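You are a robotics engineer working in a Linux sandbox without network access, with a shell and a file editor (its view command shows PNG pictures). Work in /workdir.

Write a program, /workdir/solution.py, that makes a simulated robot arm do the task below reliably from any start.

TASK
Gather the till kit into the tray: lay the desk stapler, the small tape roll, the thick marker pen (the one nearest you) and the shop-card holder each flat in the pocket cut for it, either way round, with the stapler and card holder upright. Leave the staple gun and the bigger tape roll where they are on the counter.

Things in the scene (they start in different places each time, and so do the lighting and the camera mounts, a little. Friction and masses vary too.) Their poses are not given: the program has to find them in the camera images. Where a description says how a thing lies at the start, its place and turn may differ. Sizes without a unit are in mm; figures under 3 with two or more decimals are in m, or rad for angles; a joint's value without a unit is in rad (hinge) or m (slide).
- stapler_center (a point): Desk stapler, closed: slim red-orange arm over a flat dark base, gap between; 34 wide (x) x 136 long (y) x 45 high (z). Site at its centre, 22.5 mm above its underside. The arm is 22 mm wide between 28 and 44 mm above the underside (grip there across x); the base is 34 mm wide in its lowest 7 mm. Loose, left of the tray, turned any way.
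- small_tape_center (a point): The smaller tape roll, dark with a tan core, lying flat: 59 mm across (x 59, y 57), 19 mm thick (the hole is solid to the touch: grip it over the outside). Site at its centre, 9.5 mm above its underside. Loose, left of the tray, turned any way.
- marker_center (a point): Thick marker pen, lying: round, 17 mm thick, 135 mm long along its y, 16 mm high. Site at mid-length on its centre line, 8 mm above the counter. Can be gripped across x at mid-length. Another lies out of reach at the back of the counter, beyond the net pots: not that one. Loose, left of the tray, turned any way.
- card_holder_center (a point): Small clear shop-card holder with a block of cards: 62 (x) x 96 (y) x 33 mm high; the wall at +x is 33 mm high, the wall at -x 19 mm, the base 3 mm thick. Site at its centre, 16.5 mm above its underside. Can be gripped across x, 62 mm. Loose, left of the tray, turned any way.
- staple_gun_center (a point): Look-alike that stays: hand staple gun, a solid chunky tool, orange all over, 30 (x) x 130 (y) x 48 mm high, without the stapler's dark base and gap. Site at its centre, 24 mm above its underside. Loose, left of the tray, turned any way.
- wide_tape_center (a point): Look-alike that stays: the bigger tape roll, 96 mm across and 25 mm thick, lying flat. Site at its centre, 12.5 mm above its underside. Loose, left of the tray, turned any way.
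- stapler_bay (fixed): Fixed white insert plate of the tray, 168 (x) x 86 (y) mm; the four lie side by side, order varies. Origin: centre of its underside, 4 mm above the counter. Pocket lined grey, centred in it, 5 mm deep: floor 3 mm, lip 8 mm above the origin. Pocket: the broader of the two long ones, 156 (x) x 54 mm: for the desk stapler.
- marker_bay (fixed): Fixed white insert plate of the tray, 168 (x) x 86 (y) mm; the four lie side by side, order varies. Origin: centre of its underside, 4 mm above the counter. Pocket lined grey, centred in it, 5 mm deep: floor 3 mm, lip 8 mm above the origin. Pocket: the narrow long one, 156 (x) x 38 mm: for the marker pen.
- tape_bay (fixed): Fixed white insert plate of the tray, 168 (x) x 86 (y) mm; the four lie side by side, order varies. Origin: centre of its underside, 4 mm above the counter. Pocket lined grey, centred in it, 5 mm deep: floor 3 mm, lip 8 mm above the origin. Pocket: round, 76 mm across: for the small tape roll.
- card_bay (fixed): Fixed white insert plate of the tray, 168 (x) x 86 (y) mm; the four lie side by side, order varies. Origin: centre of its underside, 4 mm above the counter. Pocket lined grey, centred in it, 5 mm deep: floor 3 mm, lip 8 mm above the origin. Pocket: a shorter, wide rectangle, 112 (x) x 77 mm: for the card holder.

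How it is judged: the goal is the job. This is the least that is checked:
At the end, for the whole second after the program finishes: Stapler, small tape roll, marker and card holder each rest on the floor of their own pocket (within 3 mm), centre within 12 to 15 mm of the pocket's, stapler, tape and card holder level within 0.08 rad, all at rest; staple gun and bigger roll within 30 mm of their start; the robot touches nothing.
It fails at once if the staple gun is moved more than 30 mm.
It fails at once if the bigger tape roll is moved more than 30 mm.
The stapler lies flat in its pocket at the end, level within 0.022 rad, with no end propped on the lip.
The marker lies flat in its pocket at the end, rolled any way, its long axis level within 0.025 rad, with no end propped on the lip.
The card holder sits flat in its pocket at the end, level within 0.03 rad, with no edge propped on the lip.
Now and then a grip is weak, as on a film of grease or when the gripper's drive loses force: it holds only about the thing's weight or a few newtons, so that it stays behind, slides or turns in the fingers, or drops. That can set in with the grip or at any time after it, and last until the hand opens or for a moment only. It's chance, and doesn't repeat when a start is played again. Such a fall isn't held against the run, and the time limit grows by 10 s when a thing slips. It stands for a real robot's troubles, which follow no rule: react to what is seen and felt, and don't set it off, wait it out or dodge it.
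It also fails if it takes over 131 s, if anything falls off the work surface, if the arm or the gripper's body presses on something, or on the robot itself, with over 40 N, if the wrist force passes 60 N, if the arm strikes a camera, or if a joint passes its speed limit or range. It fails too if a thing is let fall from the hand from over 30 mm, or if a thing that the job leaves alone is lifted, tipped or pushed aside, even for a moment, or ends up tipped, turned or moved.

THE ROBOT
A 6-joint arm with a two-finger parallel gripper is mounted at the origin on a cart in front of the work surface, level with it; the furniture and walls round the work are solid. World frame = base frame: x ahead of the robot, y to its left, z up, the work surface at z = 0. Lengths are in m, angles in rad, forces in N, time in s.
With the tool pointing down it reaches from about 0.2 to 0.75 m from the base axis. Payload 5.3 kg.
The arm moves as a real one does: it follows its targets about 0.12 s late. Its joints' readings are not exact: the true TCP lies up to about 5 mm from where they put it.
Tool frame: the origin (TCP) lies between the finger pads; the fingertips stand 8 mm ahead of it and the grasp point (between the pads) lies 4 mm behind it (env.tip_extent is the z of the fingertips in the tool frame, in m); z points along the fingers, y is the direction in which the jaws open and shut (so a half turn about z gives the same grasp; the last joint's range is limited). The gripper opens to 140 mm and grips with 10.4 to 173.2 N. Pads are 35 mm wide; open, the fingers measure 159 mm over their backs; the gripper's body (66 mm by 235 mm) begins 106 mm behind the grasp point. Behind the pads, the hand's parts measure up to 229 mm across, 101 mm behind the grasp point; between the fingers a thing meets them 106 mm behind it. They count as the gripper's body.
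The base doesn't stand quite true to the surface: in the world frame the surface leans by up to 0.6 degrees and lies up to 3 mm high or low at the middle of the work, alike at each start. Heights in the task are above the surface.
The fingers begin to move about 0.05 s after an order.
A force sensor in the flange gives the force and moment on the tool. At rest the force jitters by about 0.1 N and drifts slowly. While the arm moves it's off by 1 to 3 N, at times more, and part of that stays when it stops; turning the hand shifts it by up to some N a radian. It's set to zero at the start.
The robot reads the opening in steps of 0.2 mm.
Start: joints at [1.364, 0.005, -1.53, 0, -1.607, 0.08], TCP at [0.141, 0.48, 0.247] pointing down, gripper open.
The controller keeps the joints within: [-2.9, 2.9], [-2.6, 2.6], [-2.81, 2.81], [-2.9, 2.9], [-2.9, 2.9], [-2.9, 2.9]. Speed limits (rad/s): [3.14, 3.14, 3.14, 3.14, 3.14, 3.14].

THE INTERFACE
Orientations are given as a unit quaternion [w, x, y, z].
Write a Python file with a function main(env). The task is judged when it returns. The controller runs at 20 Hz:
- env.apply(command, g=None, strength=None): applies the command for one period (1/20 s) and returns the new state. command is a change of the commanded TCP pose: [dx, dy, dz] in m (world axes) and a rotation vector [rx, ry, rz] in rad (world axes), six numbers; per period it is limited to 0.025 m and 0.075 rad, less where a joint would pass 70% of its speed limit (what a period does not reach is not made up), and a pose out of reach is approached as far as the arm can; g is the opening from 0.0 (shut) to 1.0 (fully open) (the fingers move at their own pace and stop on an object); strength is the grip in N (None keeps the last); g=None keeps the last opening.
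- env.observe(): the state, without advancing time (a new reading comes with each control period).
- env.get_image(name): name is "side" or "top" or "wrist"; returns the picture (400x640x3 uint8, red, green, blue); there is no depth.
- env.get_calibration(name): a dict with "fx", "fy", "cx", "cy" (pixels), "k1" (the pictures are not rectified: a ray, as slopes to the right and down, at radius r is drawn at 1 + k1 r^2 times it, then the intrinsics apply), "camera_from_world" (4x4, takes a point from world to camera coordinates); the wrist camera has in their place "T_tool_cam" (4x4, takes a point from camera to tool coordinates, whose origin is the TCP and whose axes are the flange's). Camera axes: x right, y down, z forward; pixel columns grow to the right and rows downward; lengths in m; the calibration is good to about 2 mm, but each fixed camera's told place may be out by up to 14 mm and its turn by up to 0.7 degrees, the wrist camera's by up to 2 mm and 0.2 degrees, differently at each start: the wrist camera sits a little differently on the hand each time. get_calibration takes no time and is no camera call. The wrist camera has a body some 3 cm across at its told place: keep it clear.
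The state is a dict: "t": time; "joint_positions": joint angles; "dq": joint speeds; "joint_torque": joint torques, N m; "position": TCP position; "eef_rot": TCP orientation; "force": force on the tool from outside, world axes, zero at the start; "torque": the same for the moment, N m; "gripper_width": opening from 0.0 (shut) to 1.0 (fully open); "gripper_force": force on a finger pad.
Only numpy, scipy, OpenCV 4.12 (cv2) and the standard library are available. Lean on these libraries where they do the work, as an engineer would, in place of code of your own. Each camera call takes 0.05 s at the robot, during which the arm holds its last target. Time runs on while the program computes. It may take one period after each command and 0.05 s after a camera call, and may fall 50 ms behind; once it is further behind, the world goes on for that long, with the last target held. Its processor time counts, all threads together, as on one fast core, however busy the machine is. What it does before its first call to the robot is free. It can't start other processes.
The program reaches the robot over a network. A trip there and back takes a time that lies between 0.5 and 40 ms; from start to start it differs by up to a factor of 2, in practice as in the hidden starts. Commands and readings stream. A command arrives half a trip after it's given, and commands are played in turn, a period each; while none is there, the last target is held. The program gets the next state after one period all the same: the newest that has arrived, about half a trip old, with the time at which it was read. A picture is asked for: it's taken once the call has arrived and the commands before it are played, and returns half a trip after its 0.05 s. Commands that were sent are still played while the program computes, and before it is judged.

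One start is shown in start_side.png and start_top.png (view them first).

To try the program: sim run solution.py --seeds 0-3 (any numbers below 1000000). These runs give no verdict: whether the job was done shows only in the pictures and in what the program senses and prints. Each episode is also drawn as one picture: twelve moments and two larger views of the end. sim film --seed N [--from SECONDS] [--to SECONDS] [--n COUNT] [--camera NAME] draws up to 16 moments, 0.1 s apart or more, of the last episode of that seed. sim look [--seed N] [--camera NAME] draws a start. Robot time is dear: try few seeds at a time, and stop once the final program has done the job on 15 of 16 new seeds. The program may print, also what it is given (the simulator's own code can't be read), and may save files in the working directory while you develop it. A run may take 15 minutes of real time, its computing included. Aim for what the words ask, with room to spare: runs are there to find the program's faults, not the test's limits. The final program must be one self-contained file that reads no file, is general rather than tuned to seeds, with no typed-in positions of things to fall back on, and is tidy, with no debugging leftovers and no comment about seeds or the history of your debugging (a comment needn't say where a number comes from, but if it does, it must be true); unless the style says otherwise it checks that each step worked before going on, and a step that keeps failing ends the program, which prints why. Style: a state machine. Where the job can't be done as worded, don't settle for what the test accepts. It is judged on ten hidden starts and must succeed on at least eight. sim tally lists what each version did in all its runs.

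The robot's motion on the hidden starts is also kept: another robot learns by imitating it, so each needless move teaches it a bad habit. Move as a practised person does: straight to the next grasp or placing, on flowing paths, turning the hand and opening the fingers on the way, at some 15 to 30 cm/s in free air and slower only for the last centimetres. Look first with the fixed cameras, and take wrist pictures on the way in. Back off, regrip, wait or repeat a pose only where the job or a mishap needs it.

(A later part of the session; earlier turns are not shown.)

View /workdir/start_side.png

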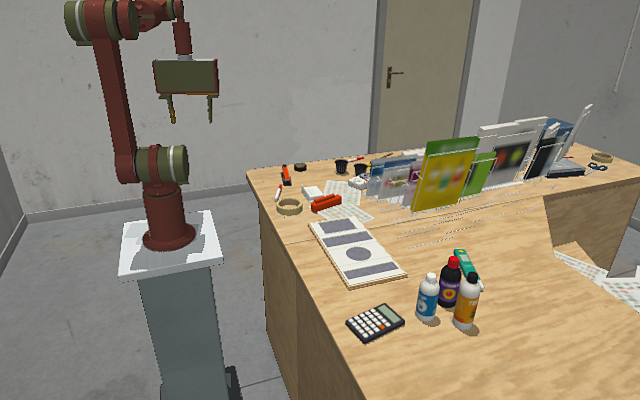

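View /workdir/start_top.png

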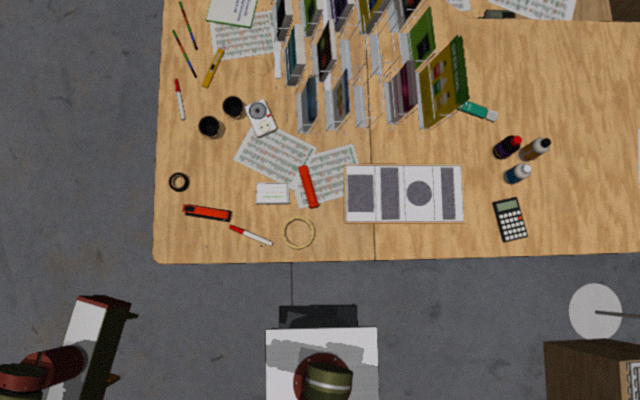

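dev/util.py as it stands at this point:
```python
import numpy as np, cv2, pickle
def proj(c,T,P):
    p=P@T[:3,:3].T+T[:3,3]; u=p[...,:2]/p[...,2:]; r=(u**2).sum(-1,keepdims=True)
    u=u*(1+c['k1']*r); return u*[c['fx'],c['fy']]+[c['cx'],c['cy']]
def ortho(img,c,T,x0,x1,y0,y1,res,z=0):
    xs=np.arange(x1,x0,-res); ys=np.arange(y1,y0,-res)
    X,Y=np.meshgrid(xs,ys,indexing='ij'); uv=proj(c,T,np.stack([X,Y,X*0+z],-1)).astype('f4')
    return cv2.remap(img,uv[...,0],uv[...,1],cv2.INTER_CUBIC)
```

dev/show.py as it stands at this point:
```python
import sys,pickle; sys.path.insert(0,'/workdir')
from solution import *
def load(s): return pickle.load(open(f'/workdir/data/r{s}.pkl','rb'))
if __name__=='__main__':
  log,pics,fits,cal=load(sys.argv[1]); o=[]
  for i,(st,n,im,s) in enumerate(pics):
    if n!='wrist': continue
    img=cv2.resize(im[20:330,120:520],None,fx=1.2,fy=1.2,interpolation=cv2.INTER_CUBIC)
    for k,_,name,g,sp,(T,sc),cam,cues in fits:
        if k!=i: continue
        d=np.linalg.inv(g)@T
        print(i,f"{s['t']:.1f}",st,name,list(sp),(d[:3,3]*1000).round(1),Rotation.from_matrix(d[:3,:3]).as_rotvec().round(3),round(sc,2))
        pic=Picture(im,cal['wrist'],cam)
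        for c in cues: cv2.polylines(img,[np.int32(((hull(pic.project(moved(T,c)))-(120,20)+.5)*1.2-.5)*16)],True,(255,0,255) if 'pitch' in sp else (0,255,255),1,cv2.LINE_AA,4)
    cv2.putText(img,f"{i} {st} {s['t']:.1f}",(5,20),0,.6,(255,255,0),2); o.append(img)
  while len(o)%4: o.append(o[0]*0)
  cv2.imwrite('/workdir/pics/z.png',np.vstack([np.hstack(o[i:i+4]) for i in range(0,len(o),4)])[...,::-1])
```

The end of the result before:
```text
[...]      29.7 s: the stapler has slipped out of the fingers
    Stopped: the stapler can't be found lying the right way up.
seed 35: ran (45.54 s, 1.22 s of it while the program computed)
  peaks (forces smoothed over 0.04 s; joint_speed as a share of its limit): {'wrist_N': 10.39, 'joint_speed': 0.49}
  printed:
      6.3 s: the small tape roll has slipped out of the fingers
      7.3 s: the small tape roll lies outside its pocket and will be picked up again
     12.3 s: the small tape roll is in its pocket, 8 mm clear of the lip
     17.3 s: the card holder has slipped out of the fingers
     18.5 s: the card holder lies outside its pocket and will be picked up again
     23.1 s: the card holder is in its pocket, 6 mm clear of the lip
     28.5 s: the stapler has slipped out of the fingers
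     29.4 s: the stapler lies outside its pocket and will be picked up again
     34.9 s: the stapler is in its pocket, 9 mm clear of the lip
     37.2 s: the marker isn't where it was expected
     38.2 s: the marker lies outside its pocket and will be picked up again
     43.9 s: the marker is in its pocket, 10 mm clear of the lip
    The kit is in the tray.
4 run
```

```bash
cd /workdir/dev; sed -i 's/if k!=i: continue/if k!=i or (st=="search" and "yaw" in sp and sp["x"]<.011 and name!="tray"): continue/' show.py; python3 show.py 33 >/dev/null; cp ../pics/z.png ../pics/a.png; python3 show.py 34 >/dev/null; cp ../pics/z.png ../pics/b.png; python3 show.py 31 | head -12; cp ../pics/z.png ../pics/c.png;  python3 show.py 32; python3 -c "
import cv2,numpy as np
a,b,c=[cv2.imread(f'../pics/{n}.png') for n in 'abc']; cv2.imwrite('../pics/a.png',np.vstack([a,b[-744:],c[:372]]))"
```

View /workdir/pics/a.png

View /workdir/pics/z.png

```text
1 2.9 reach stapler ['x', 'y', 'yaw'] [10.7 11.   0. ] [0.    0.    0.004] 0.82
2 7.5 carry stapler ['x', 'y'] [-0.6  1.5  0. ] [-0.  0.  0.] 0.46
2 7.5 carry stapler ['x', 'z', 'pitch'] [-0.4  0.   3.2] [-0.    -0.047  0.   ] 0.51
2 7.5 carry tray ['x', 'y', 'yaw'] [-1.4  1.1  0. ] [0. 0. 0.] 0.63
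3 9.6 check tray ['x', 'y', 'yaw'] [ 0.  -1.3  0. ] [ 0.     0.    -0.001] 0.67
3 9.6 check stapler ['x', 'y', 'yaw'] [0.7 0.7 0. ] [ 0.     0.    -0.004] 0.77
4 10.0 reach stapler ['x', 'y', 'yaw'] [-0.8  0.6  0. ] [0.    0.    0.004] 0.79
5 11.6 carry stapler ['x', 'y'] [-3.   1.1  0. ] [-0.  0.  0.] 0.44
5 11.6 carry stapler ['x', 'z', 'pitch'] [ 3.3 -0.   3.3] [-0.    -0.087  0.   ] 0.49
6 13.7 check tray ['x', 'y', 'yaw'] [0. 0. 0.] [ 0.  0. -0.] 0.67
6 13.7 check stapler ['x', 'y', 'yaw'] [0.2 1.  0. ] [0.    0.    0.007] 0.77
7 16.1 reach marker ['x', 'y', 'yaw'] [-1.2 -1.2  0. ] [ 0.     0.    -0.017] 0.87
1 3.2 reach stapler ['x', 'y', 'yaw'] [24.3 -8.8  0. ] [ 0.     0.    -0.009] 0.71
2 8.1 search tray ['x', 'y', 'yaw'] [-0.6  0.9  0. ] [ 0.    0.   -0.01] 0.57
2 8.1 search stapler ['x', 'y', 'yaw'] [-0.  0.  0.] [0. 0. 0.] 0.32
3 9.3 search tray ['x', 'y', 'yaw'] [-0.4  0.   0. ] [ 0.     0.    -0.004] 0.55
3 9.3 search stapler ['x', 'y', 'yaw'] [0. 0. 0.] [0. 0. 0.] 0.8
4 10.4 reach stapler ['x', 'y', 'yaw'] [-2.6 -0.   0. ] [0.    0.    0.017] 0.78
5 11.9 carry stapler ['x', 'y'] [ 0.4 -0.9  0. ] [-0.  0. -0.] 0.43
5 11.9 carry stapler ['x', 'z', 'pitch'] [1.2 0.  1.6] [-0.   -0.04 -0.  ] 0.45
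6 14.5 check tray ['x', 'y', 'yaw'] [-0.7  2.   0. ] [0.    0.    0.011] 0.41
6 14.5 check stapler ['x', 'y', 'yaw'] [ 0.5 -1.   0. ] [ 0.     0.    -0.004] 0.75
7 16.5 reach marker ['x', 'y', 'yaw'] [-0.6 -0.6  0. ] [0. 0. 0.] 0.7
7 16.5 reach marker ['x', 'y', 'yaw'] [-4.1 -3.2  0. ] [0.    0.    0.071] 0.59
8 19.8 search tray ['x', 'y', 'yaw'] [ 0.6 -3.2  0. ] [ 0.     0.    -0.005] 0.5
8 19.8 search marker ['x', 'y', 'yaw'] [0. 0. 0.] [ 0.  0. -0.] 0.64
8 19.8 search marker ['x', 'y', 'yaw'] [ 2.4 -3.3  0. ] [0.    0.    0.071] 0.58
9 20.8 reach marker ['x', 'y', 'yaw'] [-1.5  0.9  0. ] [ 0.  0. -0.] 0.6
10 23.8 search tray ['x', 'y', 'yaw'] [0.3 0.6 0. ] [ 0.     0.    -0.002] 0.57
10 23.8 search marker ['x', 'y', 'yaw'] [0. 0. 0.] [0. 0. 0.] 0.63
10 23.8 search marker ['x', 'y', 'yaw'] [ 0.3 -2.1  0. ] [0.    0.    0.055] 0.7
11 24.7 reach marker ['x', 'y', 'yaw'] [-3.2 -0.   0. ] [ 0.  0. -0.] 0.59
12 27.2 search tray ['x', 'y', 'yaw'] [-0.6  0.3  0. ] [0. 0. 0.] 0.62
12 27.2 search marker ['x', 'y', 'yaw'] [0. 0. 0.] [0. 0. 0.] 0.55
12 27.2 search marker ['x', 'y', 'yaw'] [-1.1  1.5  0. ] [ 0.     0.    -0.057] 0.5
13 28.4 search tray ['x', 'y', 'yaw'] [0. 0. 0.] [0.    0.    0.002] 0.61
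13 28.4 search marker ['x', 'y', 'yaw'] [0. 0. 0.] [ 0.  0. -0.] 0.58
13 28.4 search marker ['x', 'y', 'yaw'] [ 8.4 -6.8  0. ] [0.    0.    0.141] 0.55
14 29.4 reach marker ['x', 'y', 'yaw'] [-5.8  3.2  0. ] [ 0.     0.    -0.091] 0.53
15 31.9 search tray ['x', 'y', 'yaw'] [0. 0. 0.] [ 0.     0.    -0.002] 0.61
15 31.9 search marker ['x', 'y', 'yaw'] [-0.3  0.3  0. ] [ 0.     0.    -0.009] 0.56
15 31.9 search marker ['x', 'y', 'yaw'] [ 0.3 -1.6  0. ] [0.    0.    0.078] 0.58
16 32.6 reach marker ['x', 'y', 'yaw'] [-11.2  -1.7   0. ] [0.    0.    0.021] 0.58
17 34.7 carry marker ['x', 'y'] [-0.8  0.8  0. ] [-0.  0. -0.] 0.39
17 34.7 carry marker ['x', 'z', 'pitch'] [-5.4  0.   0.8] [ 0.     0.044 -0.   ] 0.43
18 37.1 check tray ['x', 'y', 'yaw'] [-0.5  1.9  0. ] [0.    0.    0.003] 0.34
18 37.1 check marker ['x', 'y', 'yaw'] [4.9 3.1 0. ] [ 0.     0.    -0.077] 0.67
19 39.8 reach card holder ['x', 'y', 'yaw'] [1.8 0.3 0. ] [ 0.     0.    -0.018] 0.69
19 39.8 reach card holder ['x', 'y', 'yaw'] [-3.2  0.3  0. ] [ 0.     0.    -0.012] 0.51
20 44.5 search tray ['x', 'y', 'yaw'] [ 1.7 -1.2  0. ] [ 0.     0.    -0.005] 0.44
20 44.5 search card holder ['x', 'y', 'yaw'] [-0. -0.  0.] [0. 0. 0.] 0.62
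20 44.5 search card holder ['x', 'y', 'yaw'] [-0.3  1.7  0. ] [0.    0.    0.006] 0.42
21 45.8 reach card holder ['x', 'y', 'yaw'] [-0.  -0.3  0. ] [0.    0.    0.012] 0.54
22 47.7 carry card holder ['x', 'y'] [-0.2  1.6  0. ] [-0.  0. -0.] 0.59
22 47.7 carry card holder ['x', 'z', 'pitch'] [-0.2  0.  -0.5] [-0.     0.011 -0.   ] 0.59
23 50.4 check tray ['x', 'y', 'yaw'] [-0.7  2.2  0. ] [0.    0.    0.004] 0.4
23 50.4 check card holder ['x', 'y', 'yaw'] [-0.2 -1.   0. ] [ 0.    0.   -0.01] 0.55
24 51.1 reach marker ['x', 'y', 'yaw'] [-13.1  -2.7   0. ] [0.    0.    0.072] 0.57
25 51.9 search tray ['x', 'y', 'yaw'] [ 0.3 -2.6  0. ] [0.    0.    0.002] 0.46
25 51.9 search marker ['x', 'y', 'yaw'] [ 0. -0.  0.] [0. 0. 0.] 0.63
25 51.9 search marker ['x', 'y', 'yaw'] [-14.    1.8   0. ] [ 0.     0.    -0.026] 0.59
```

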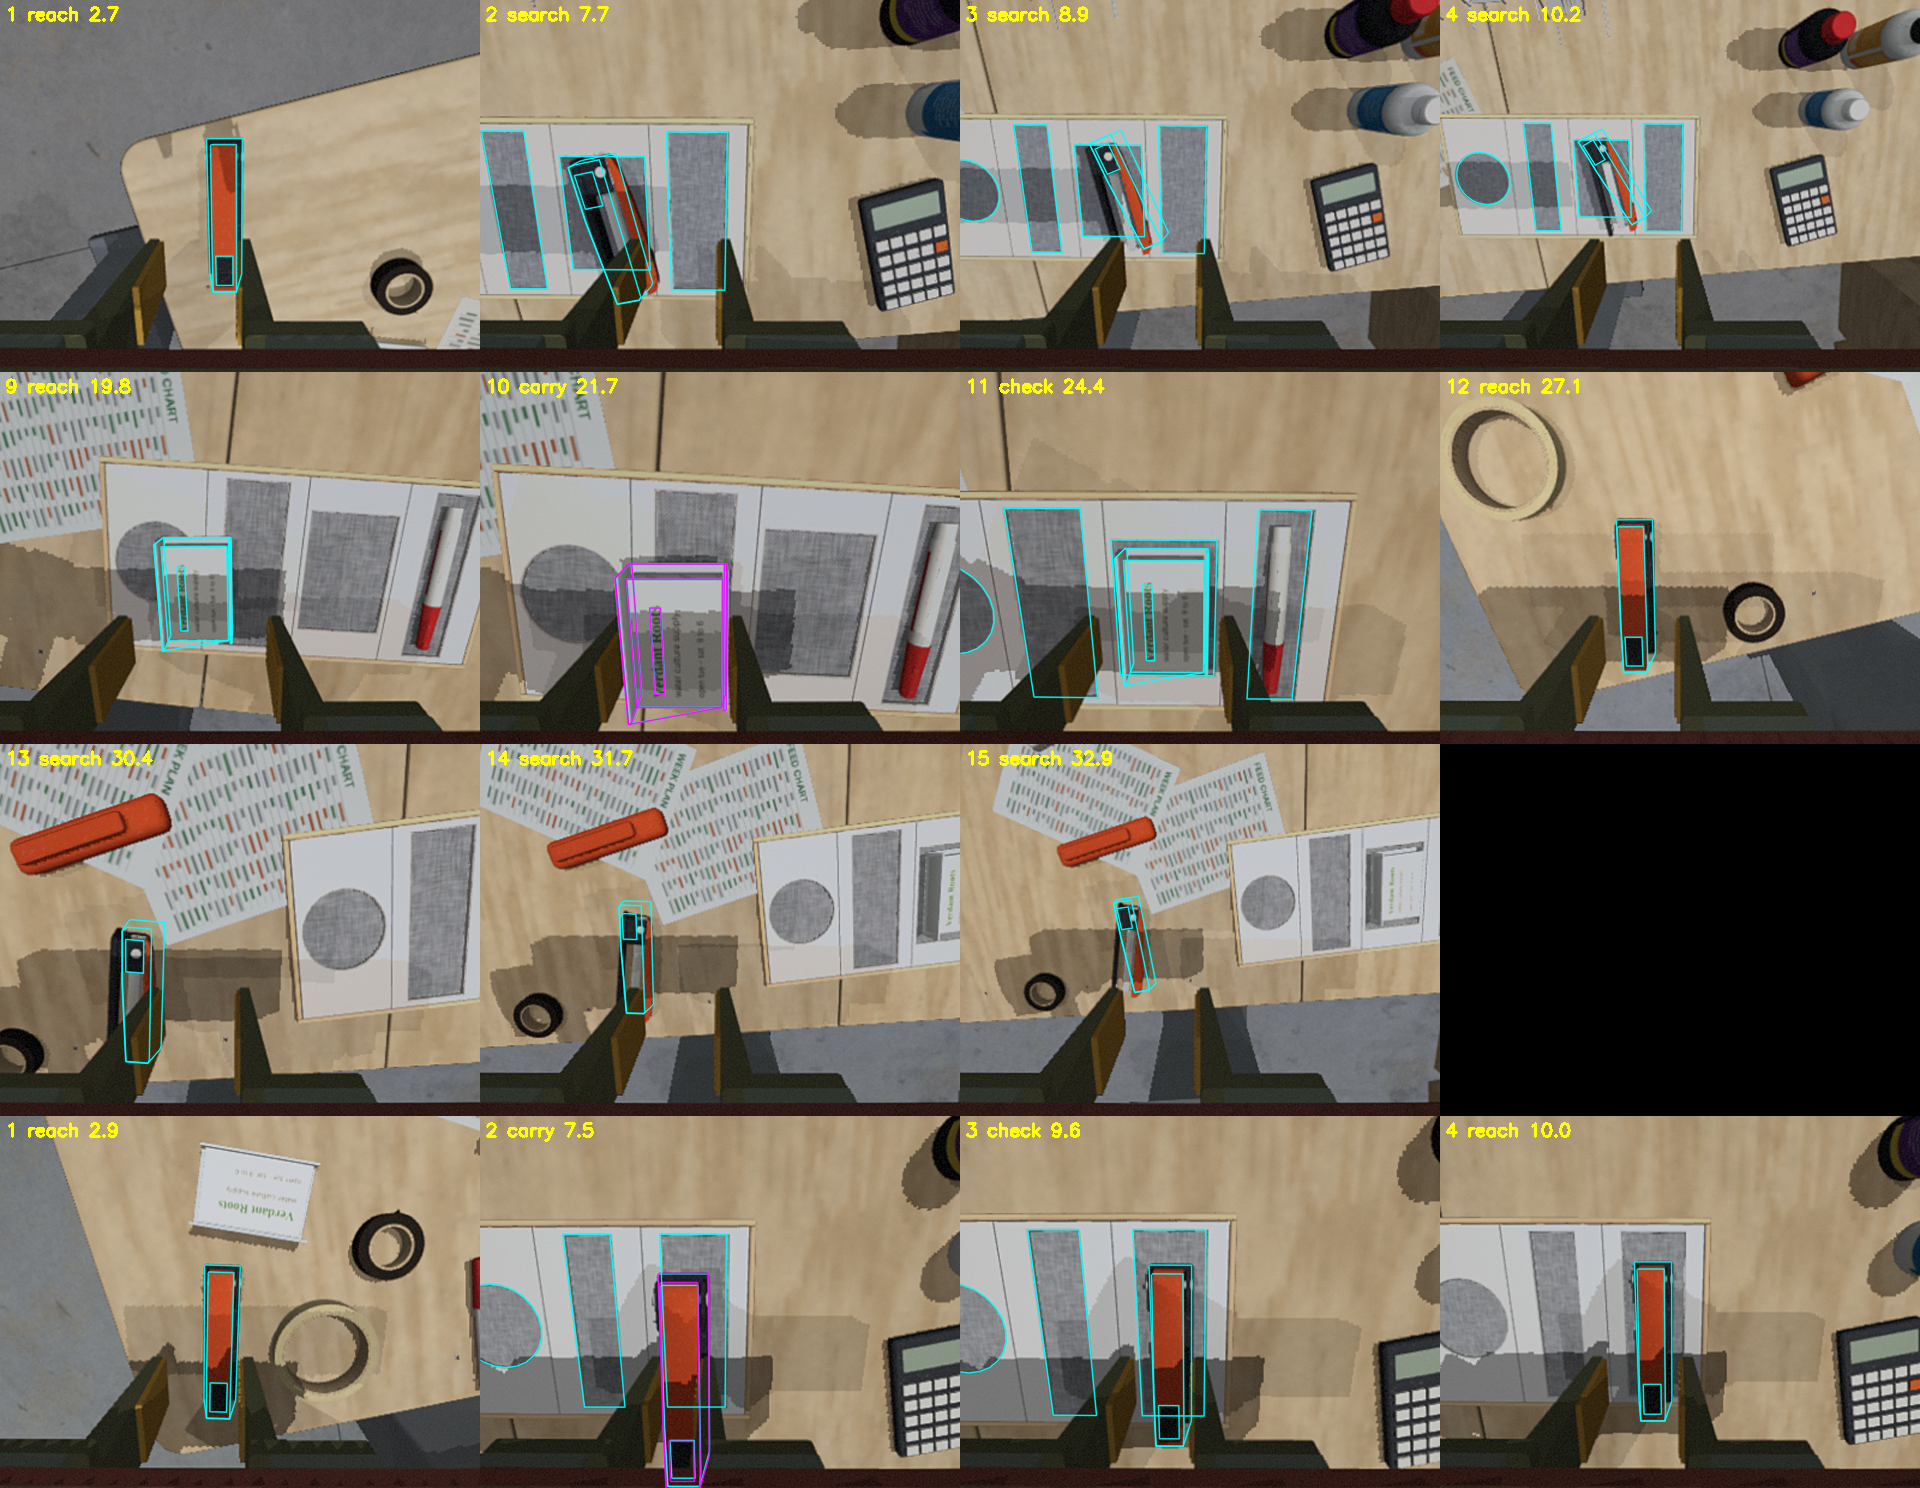

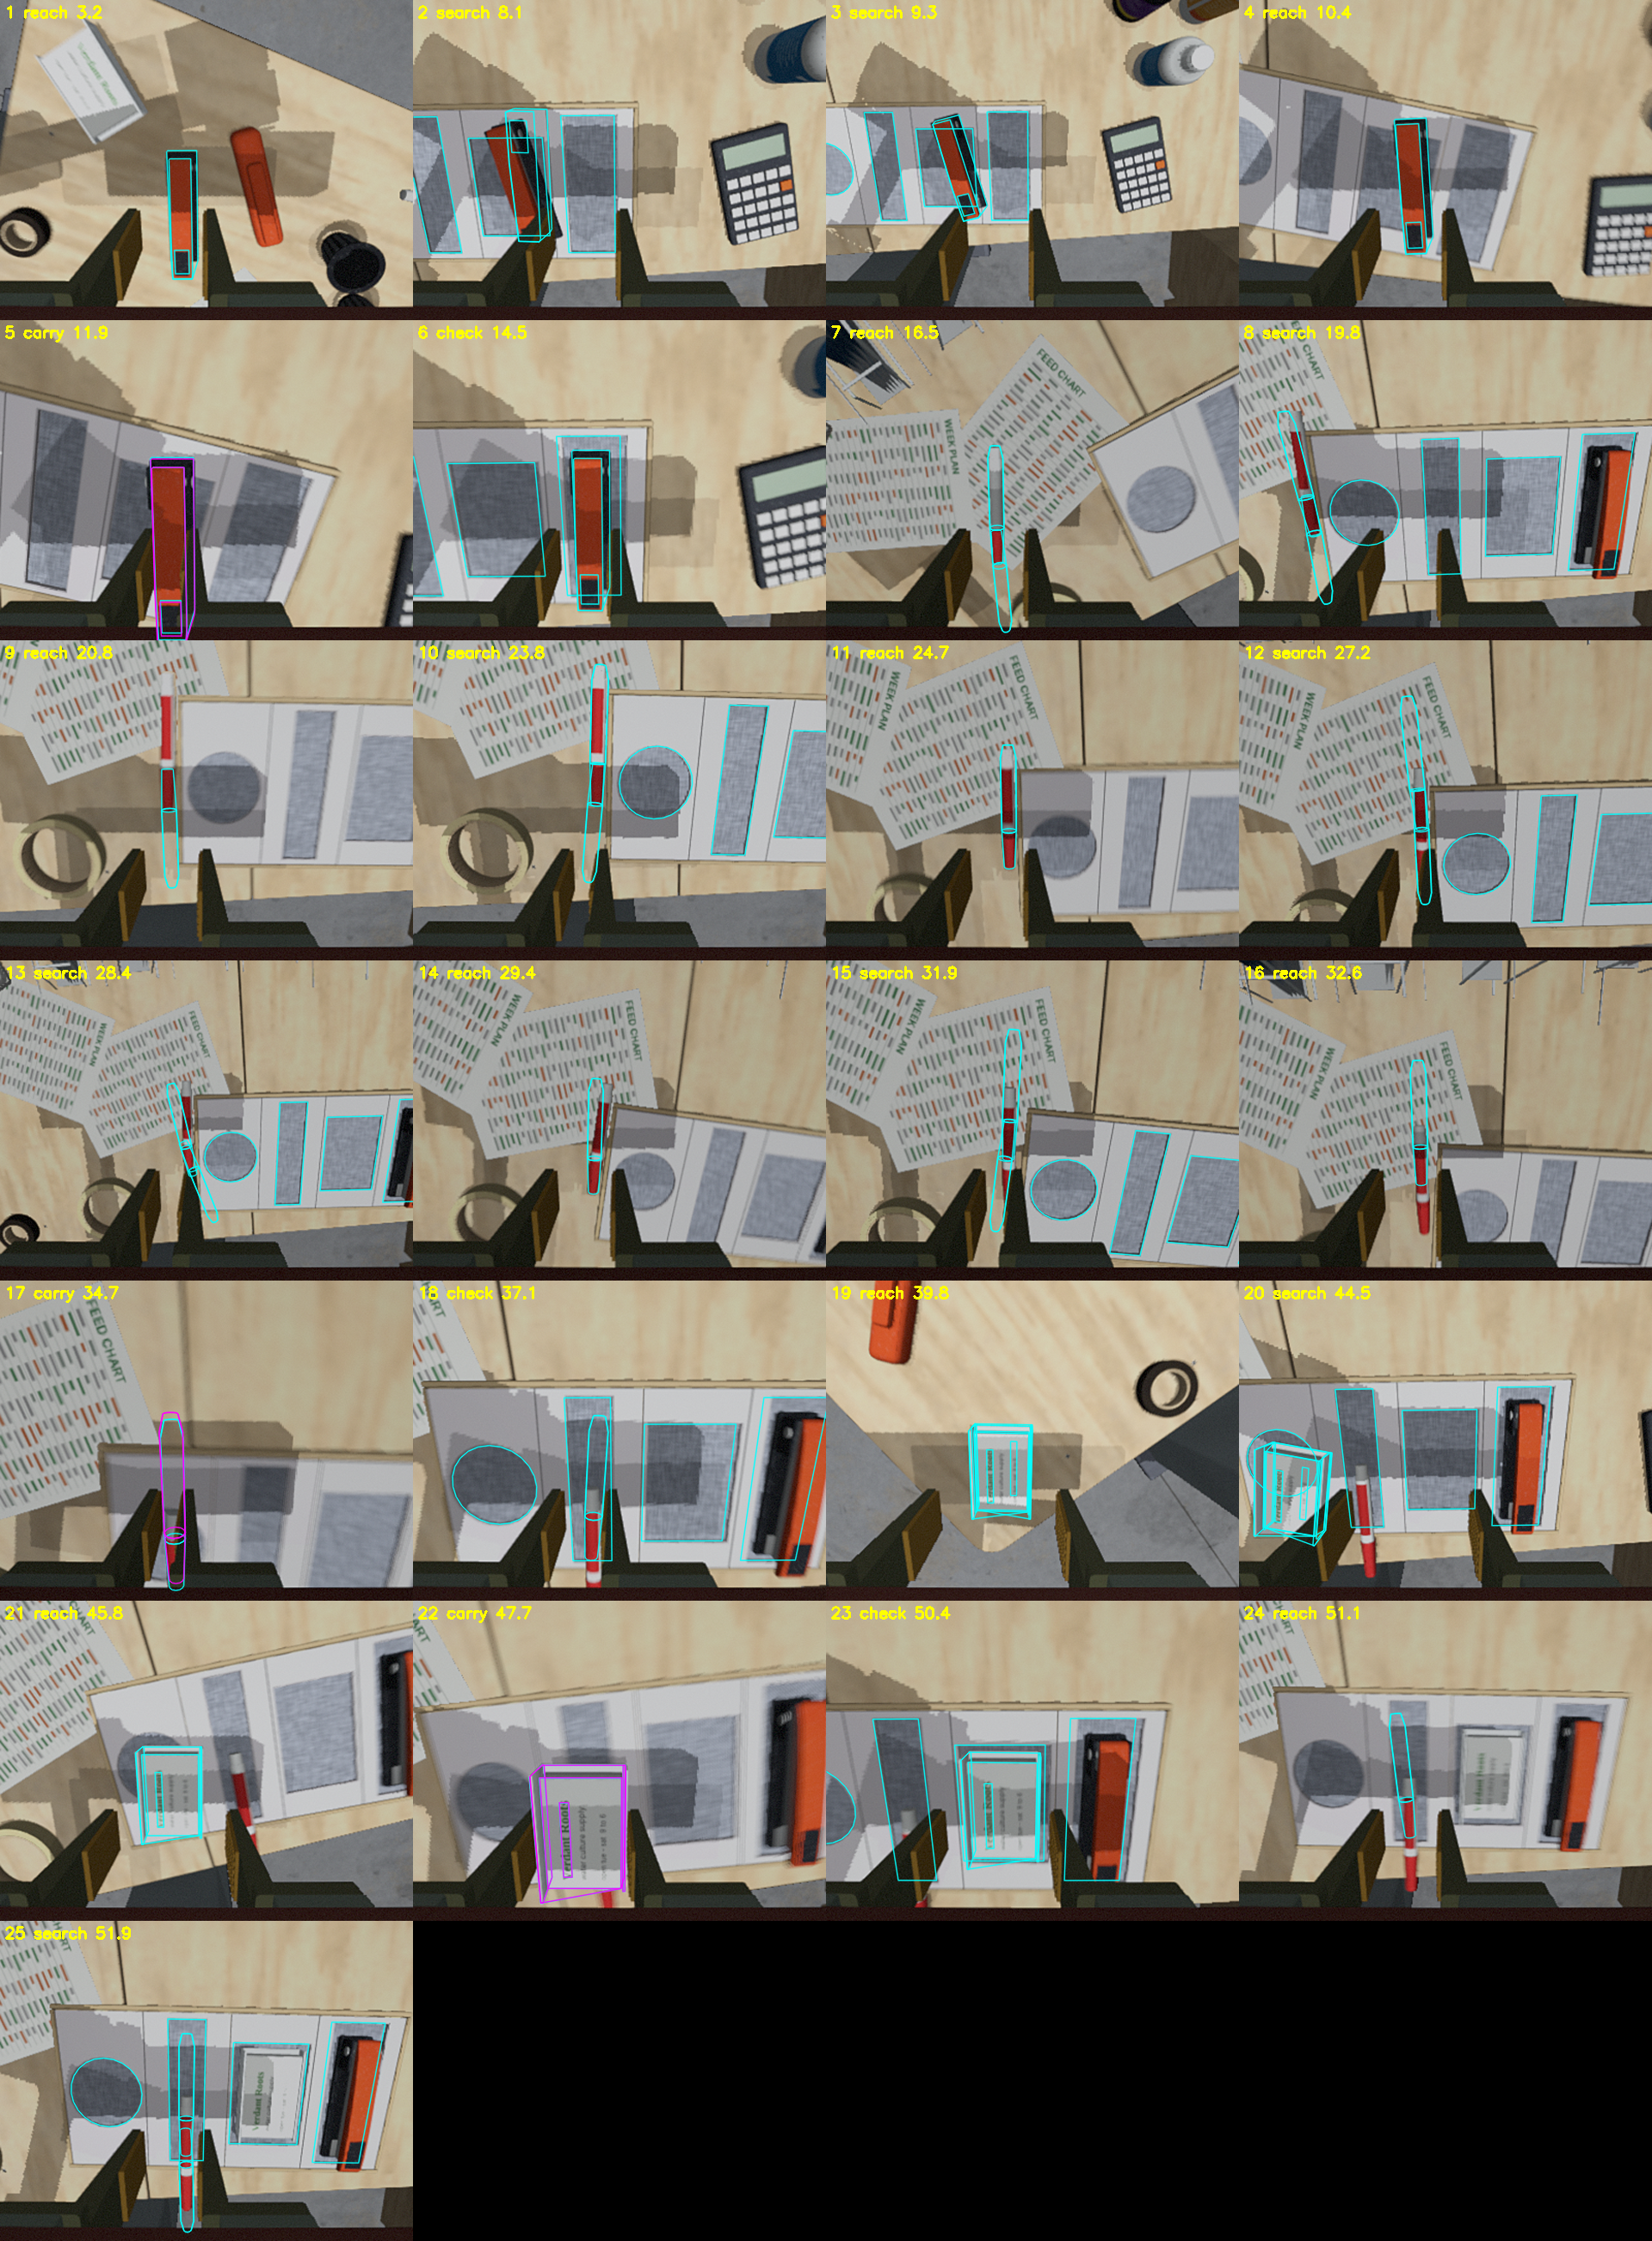

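```bash
cd /workdir/dev; cat > lb.py <<'E'
from show import *
from util import ortho
log,pics,fits,cal=load(32); o=[]
for k,z in ((9,.012),(10,.012),(16,.012),(20,.022),(25,.022)):
    f=[f for f in fits if f[0]==k and f[2] in('marker','card holder')][-1]; T=f[5][0]
    c=T[:2,3] if k!=20 else [f for f in fits if f[0]==25 and f[2]=='marker'][-1][5][0][:2,3]
    o.append(ortho(pics[k][2],cal['wrist'],np.linalg.inv(f[6]),c[0]-.17,c[0]+.17,c[1]-.05,c[1]+.05,.0004,z)[:840,:240])
cv2.imwrite('../pics/z.png',np.hstack(o)[...,::-1])
E
python3 lb.py; python3 show.py 35 | grep -E "marker" | head; cp ../pics/z.png ../pics/a.png; python3 lb.py
```

View /workdir/pics/z.png

View /workdir/pics/a.png

```text
17 37.1 reach marker ['x', 'y', 'yaw'] [-12.7   9.3   0. ] [ 0.     0.    -0.158] 0.37
17 37.1 reach marker ['x', 'y', 'yaw'] [13.2 -0.6  0. ] [ 0.    0.   -0.18] 0.39
18 37.9 search marker ['x', 'y', 'yaw'] [-0.3  0.   0. ] [0.    0.    0.004] 0.87
18 37.9 search marker ['x', 'y', 'yaw'] [ 0.3 -1.1  0. ] [0.    0.    0.016] 0.58
19 39.1 reach marker ['x', 'y', 'yaw'] [1.1 1.7 0. ] [ 0.     0.    -0.022] 0.86
20 42.0 carry marker ['x', 'y'] [-0.6 -0.  -0. ] [ 0. -0.  0.] 0.7
20 42.0 carry marker ['x', 'z', 'pitch'] [ 1. -0.  0.] [ 0.    -0.059  0.   ] 0.73
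21 43.8 check marker ['x', 'y', 'yaw'] [-0.9  0.   0. ] [0.    0.    0.014] 0.84
```

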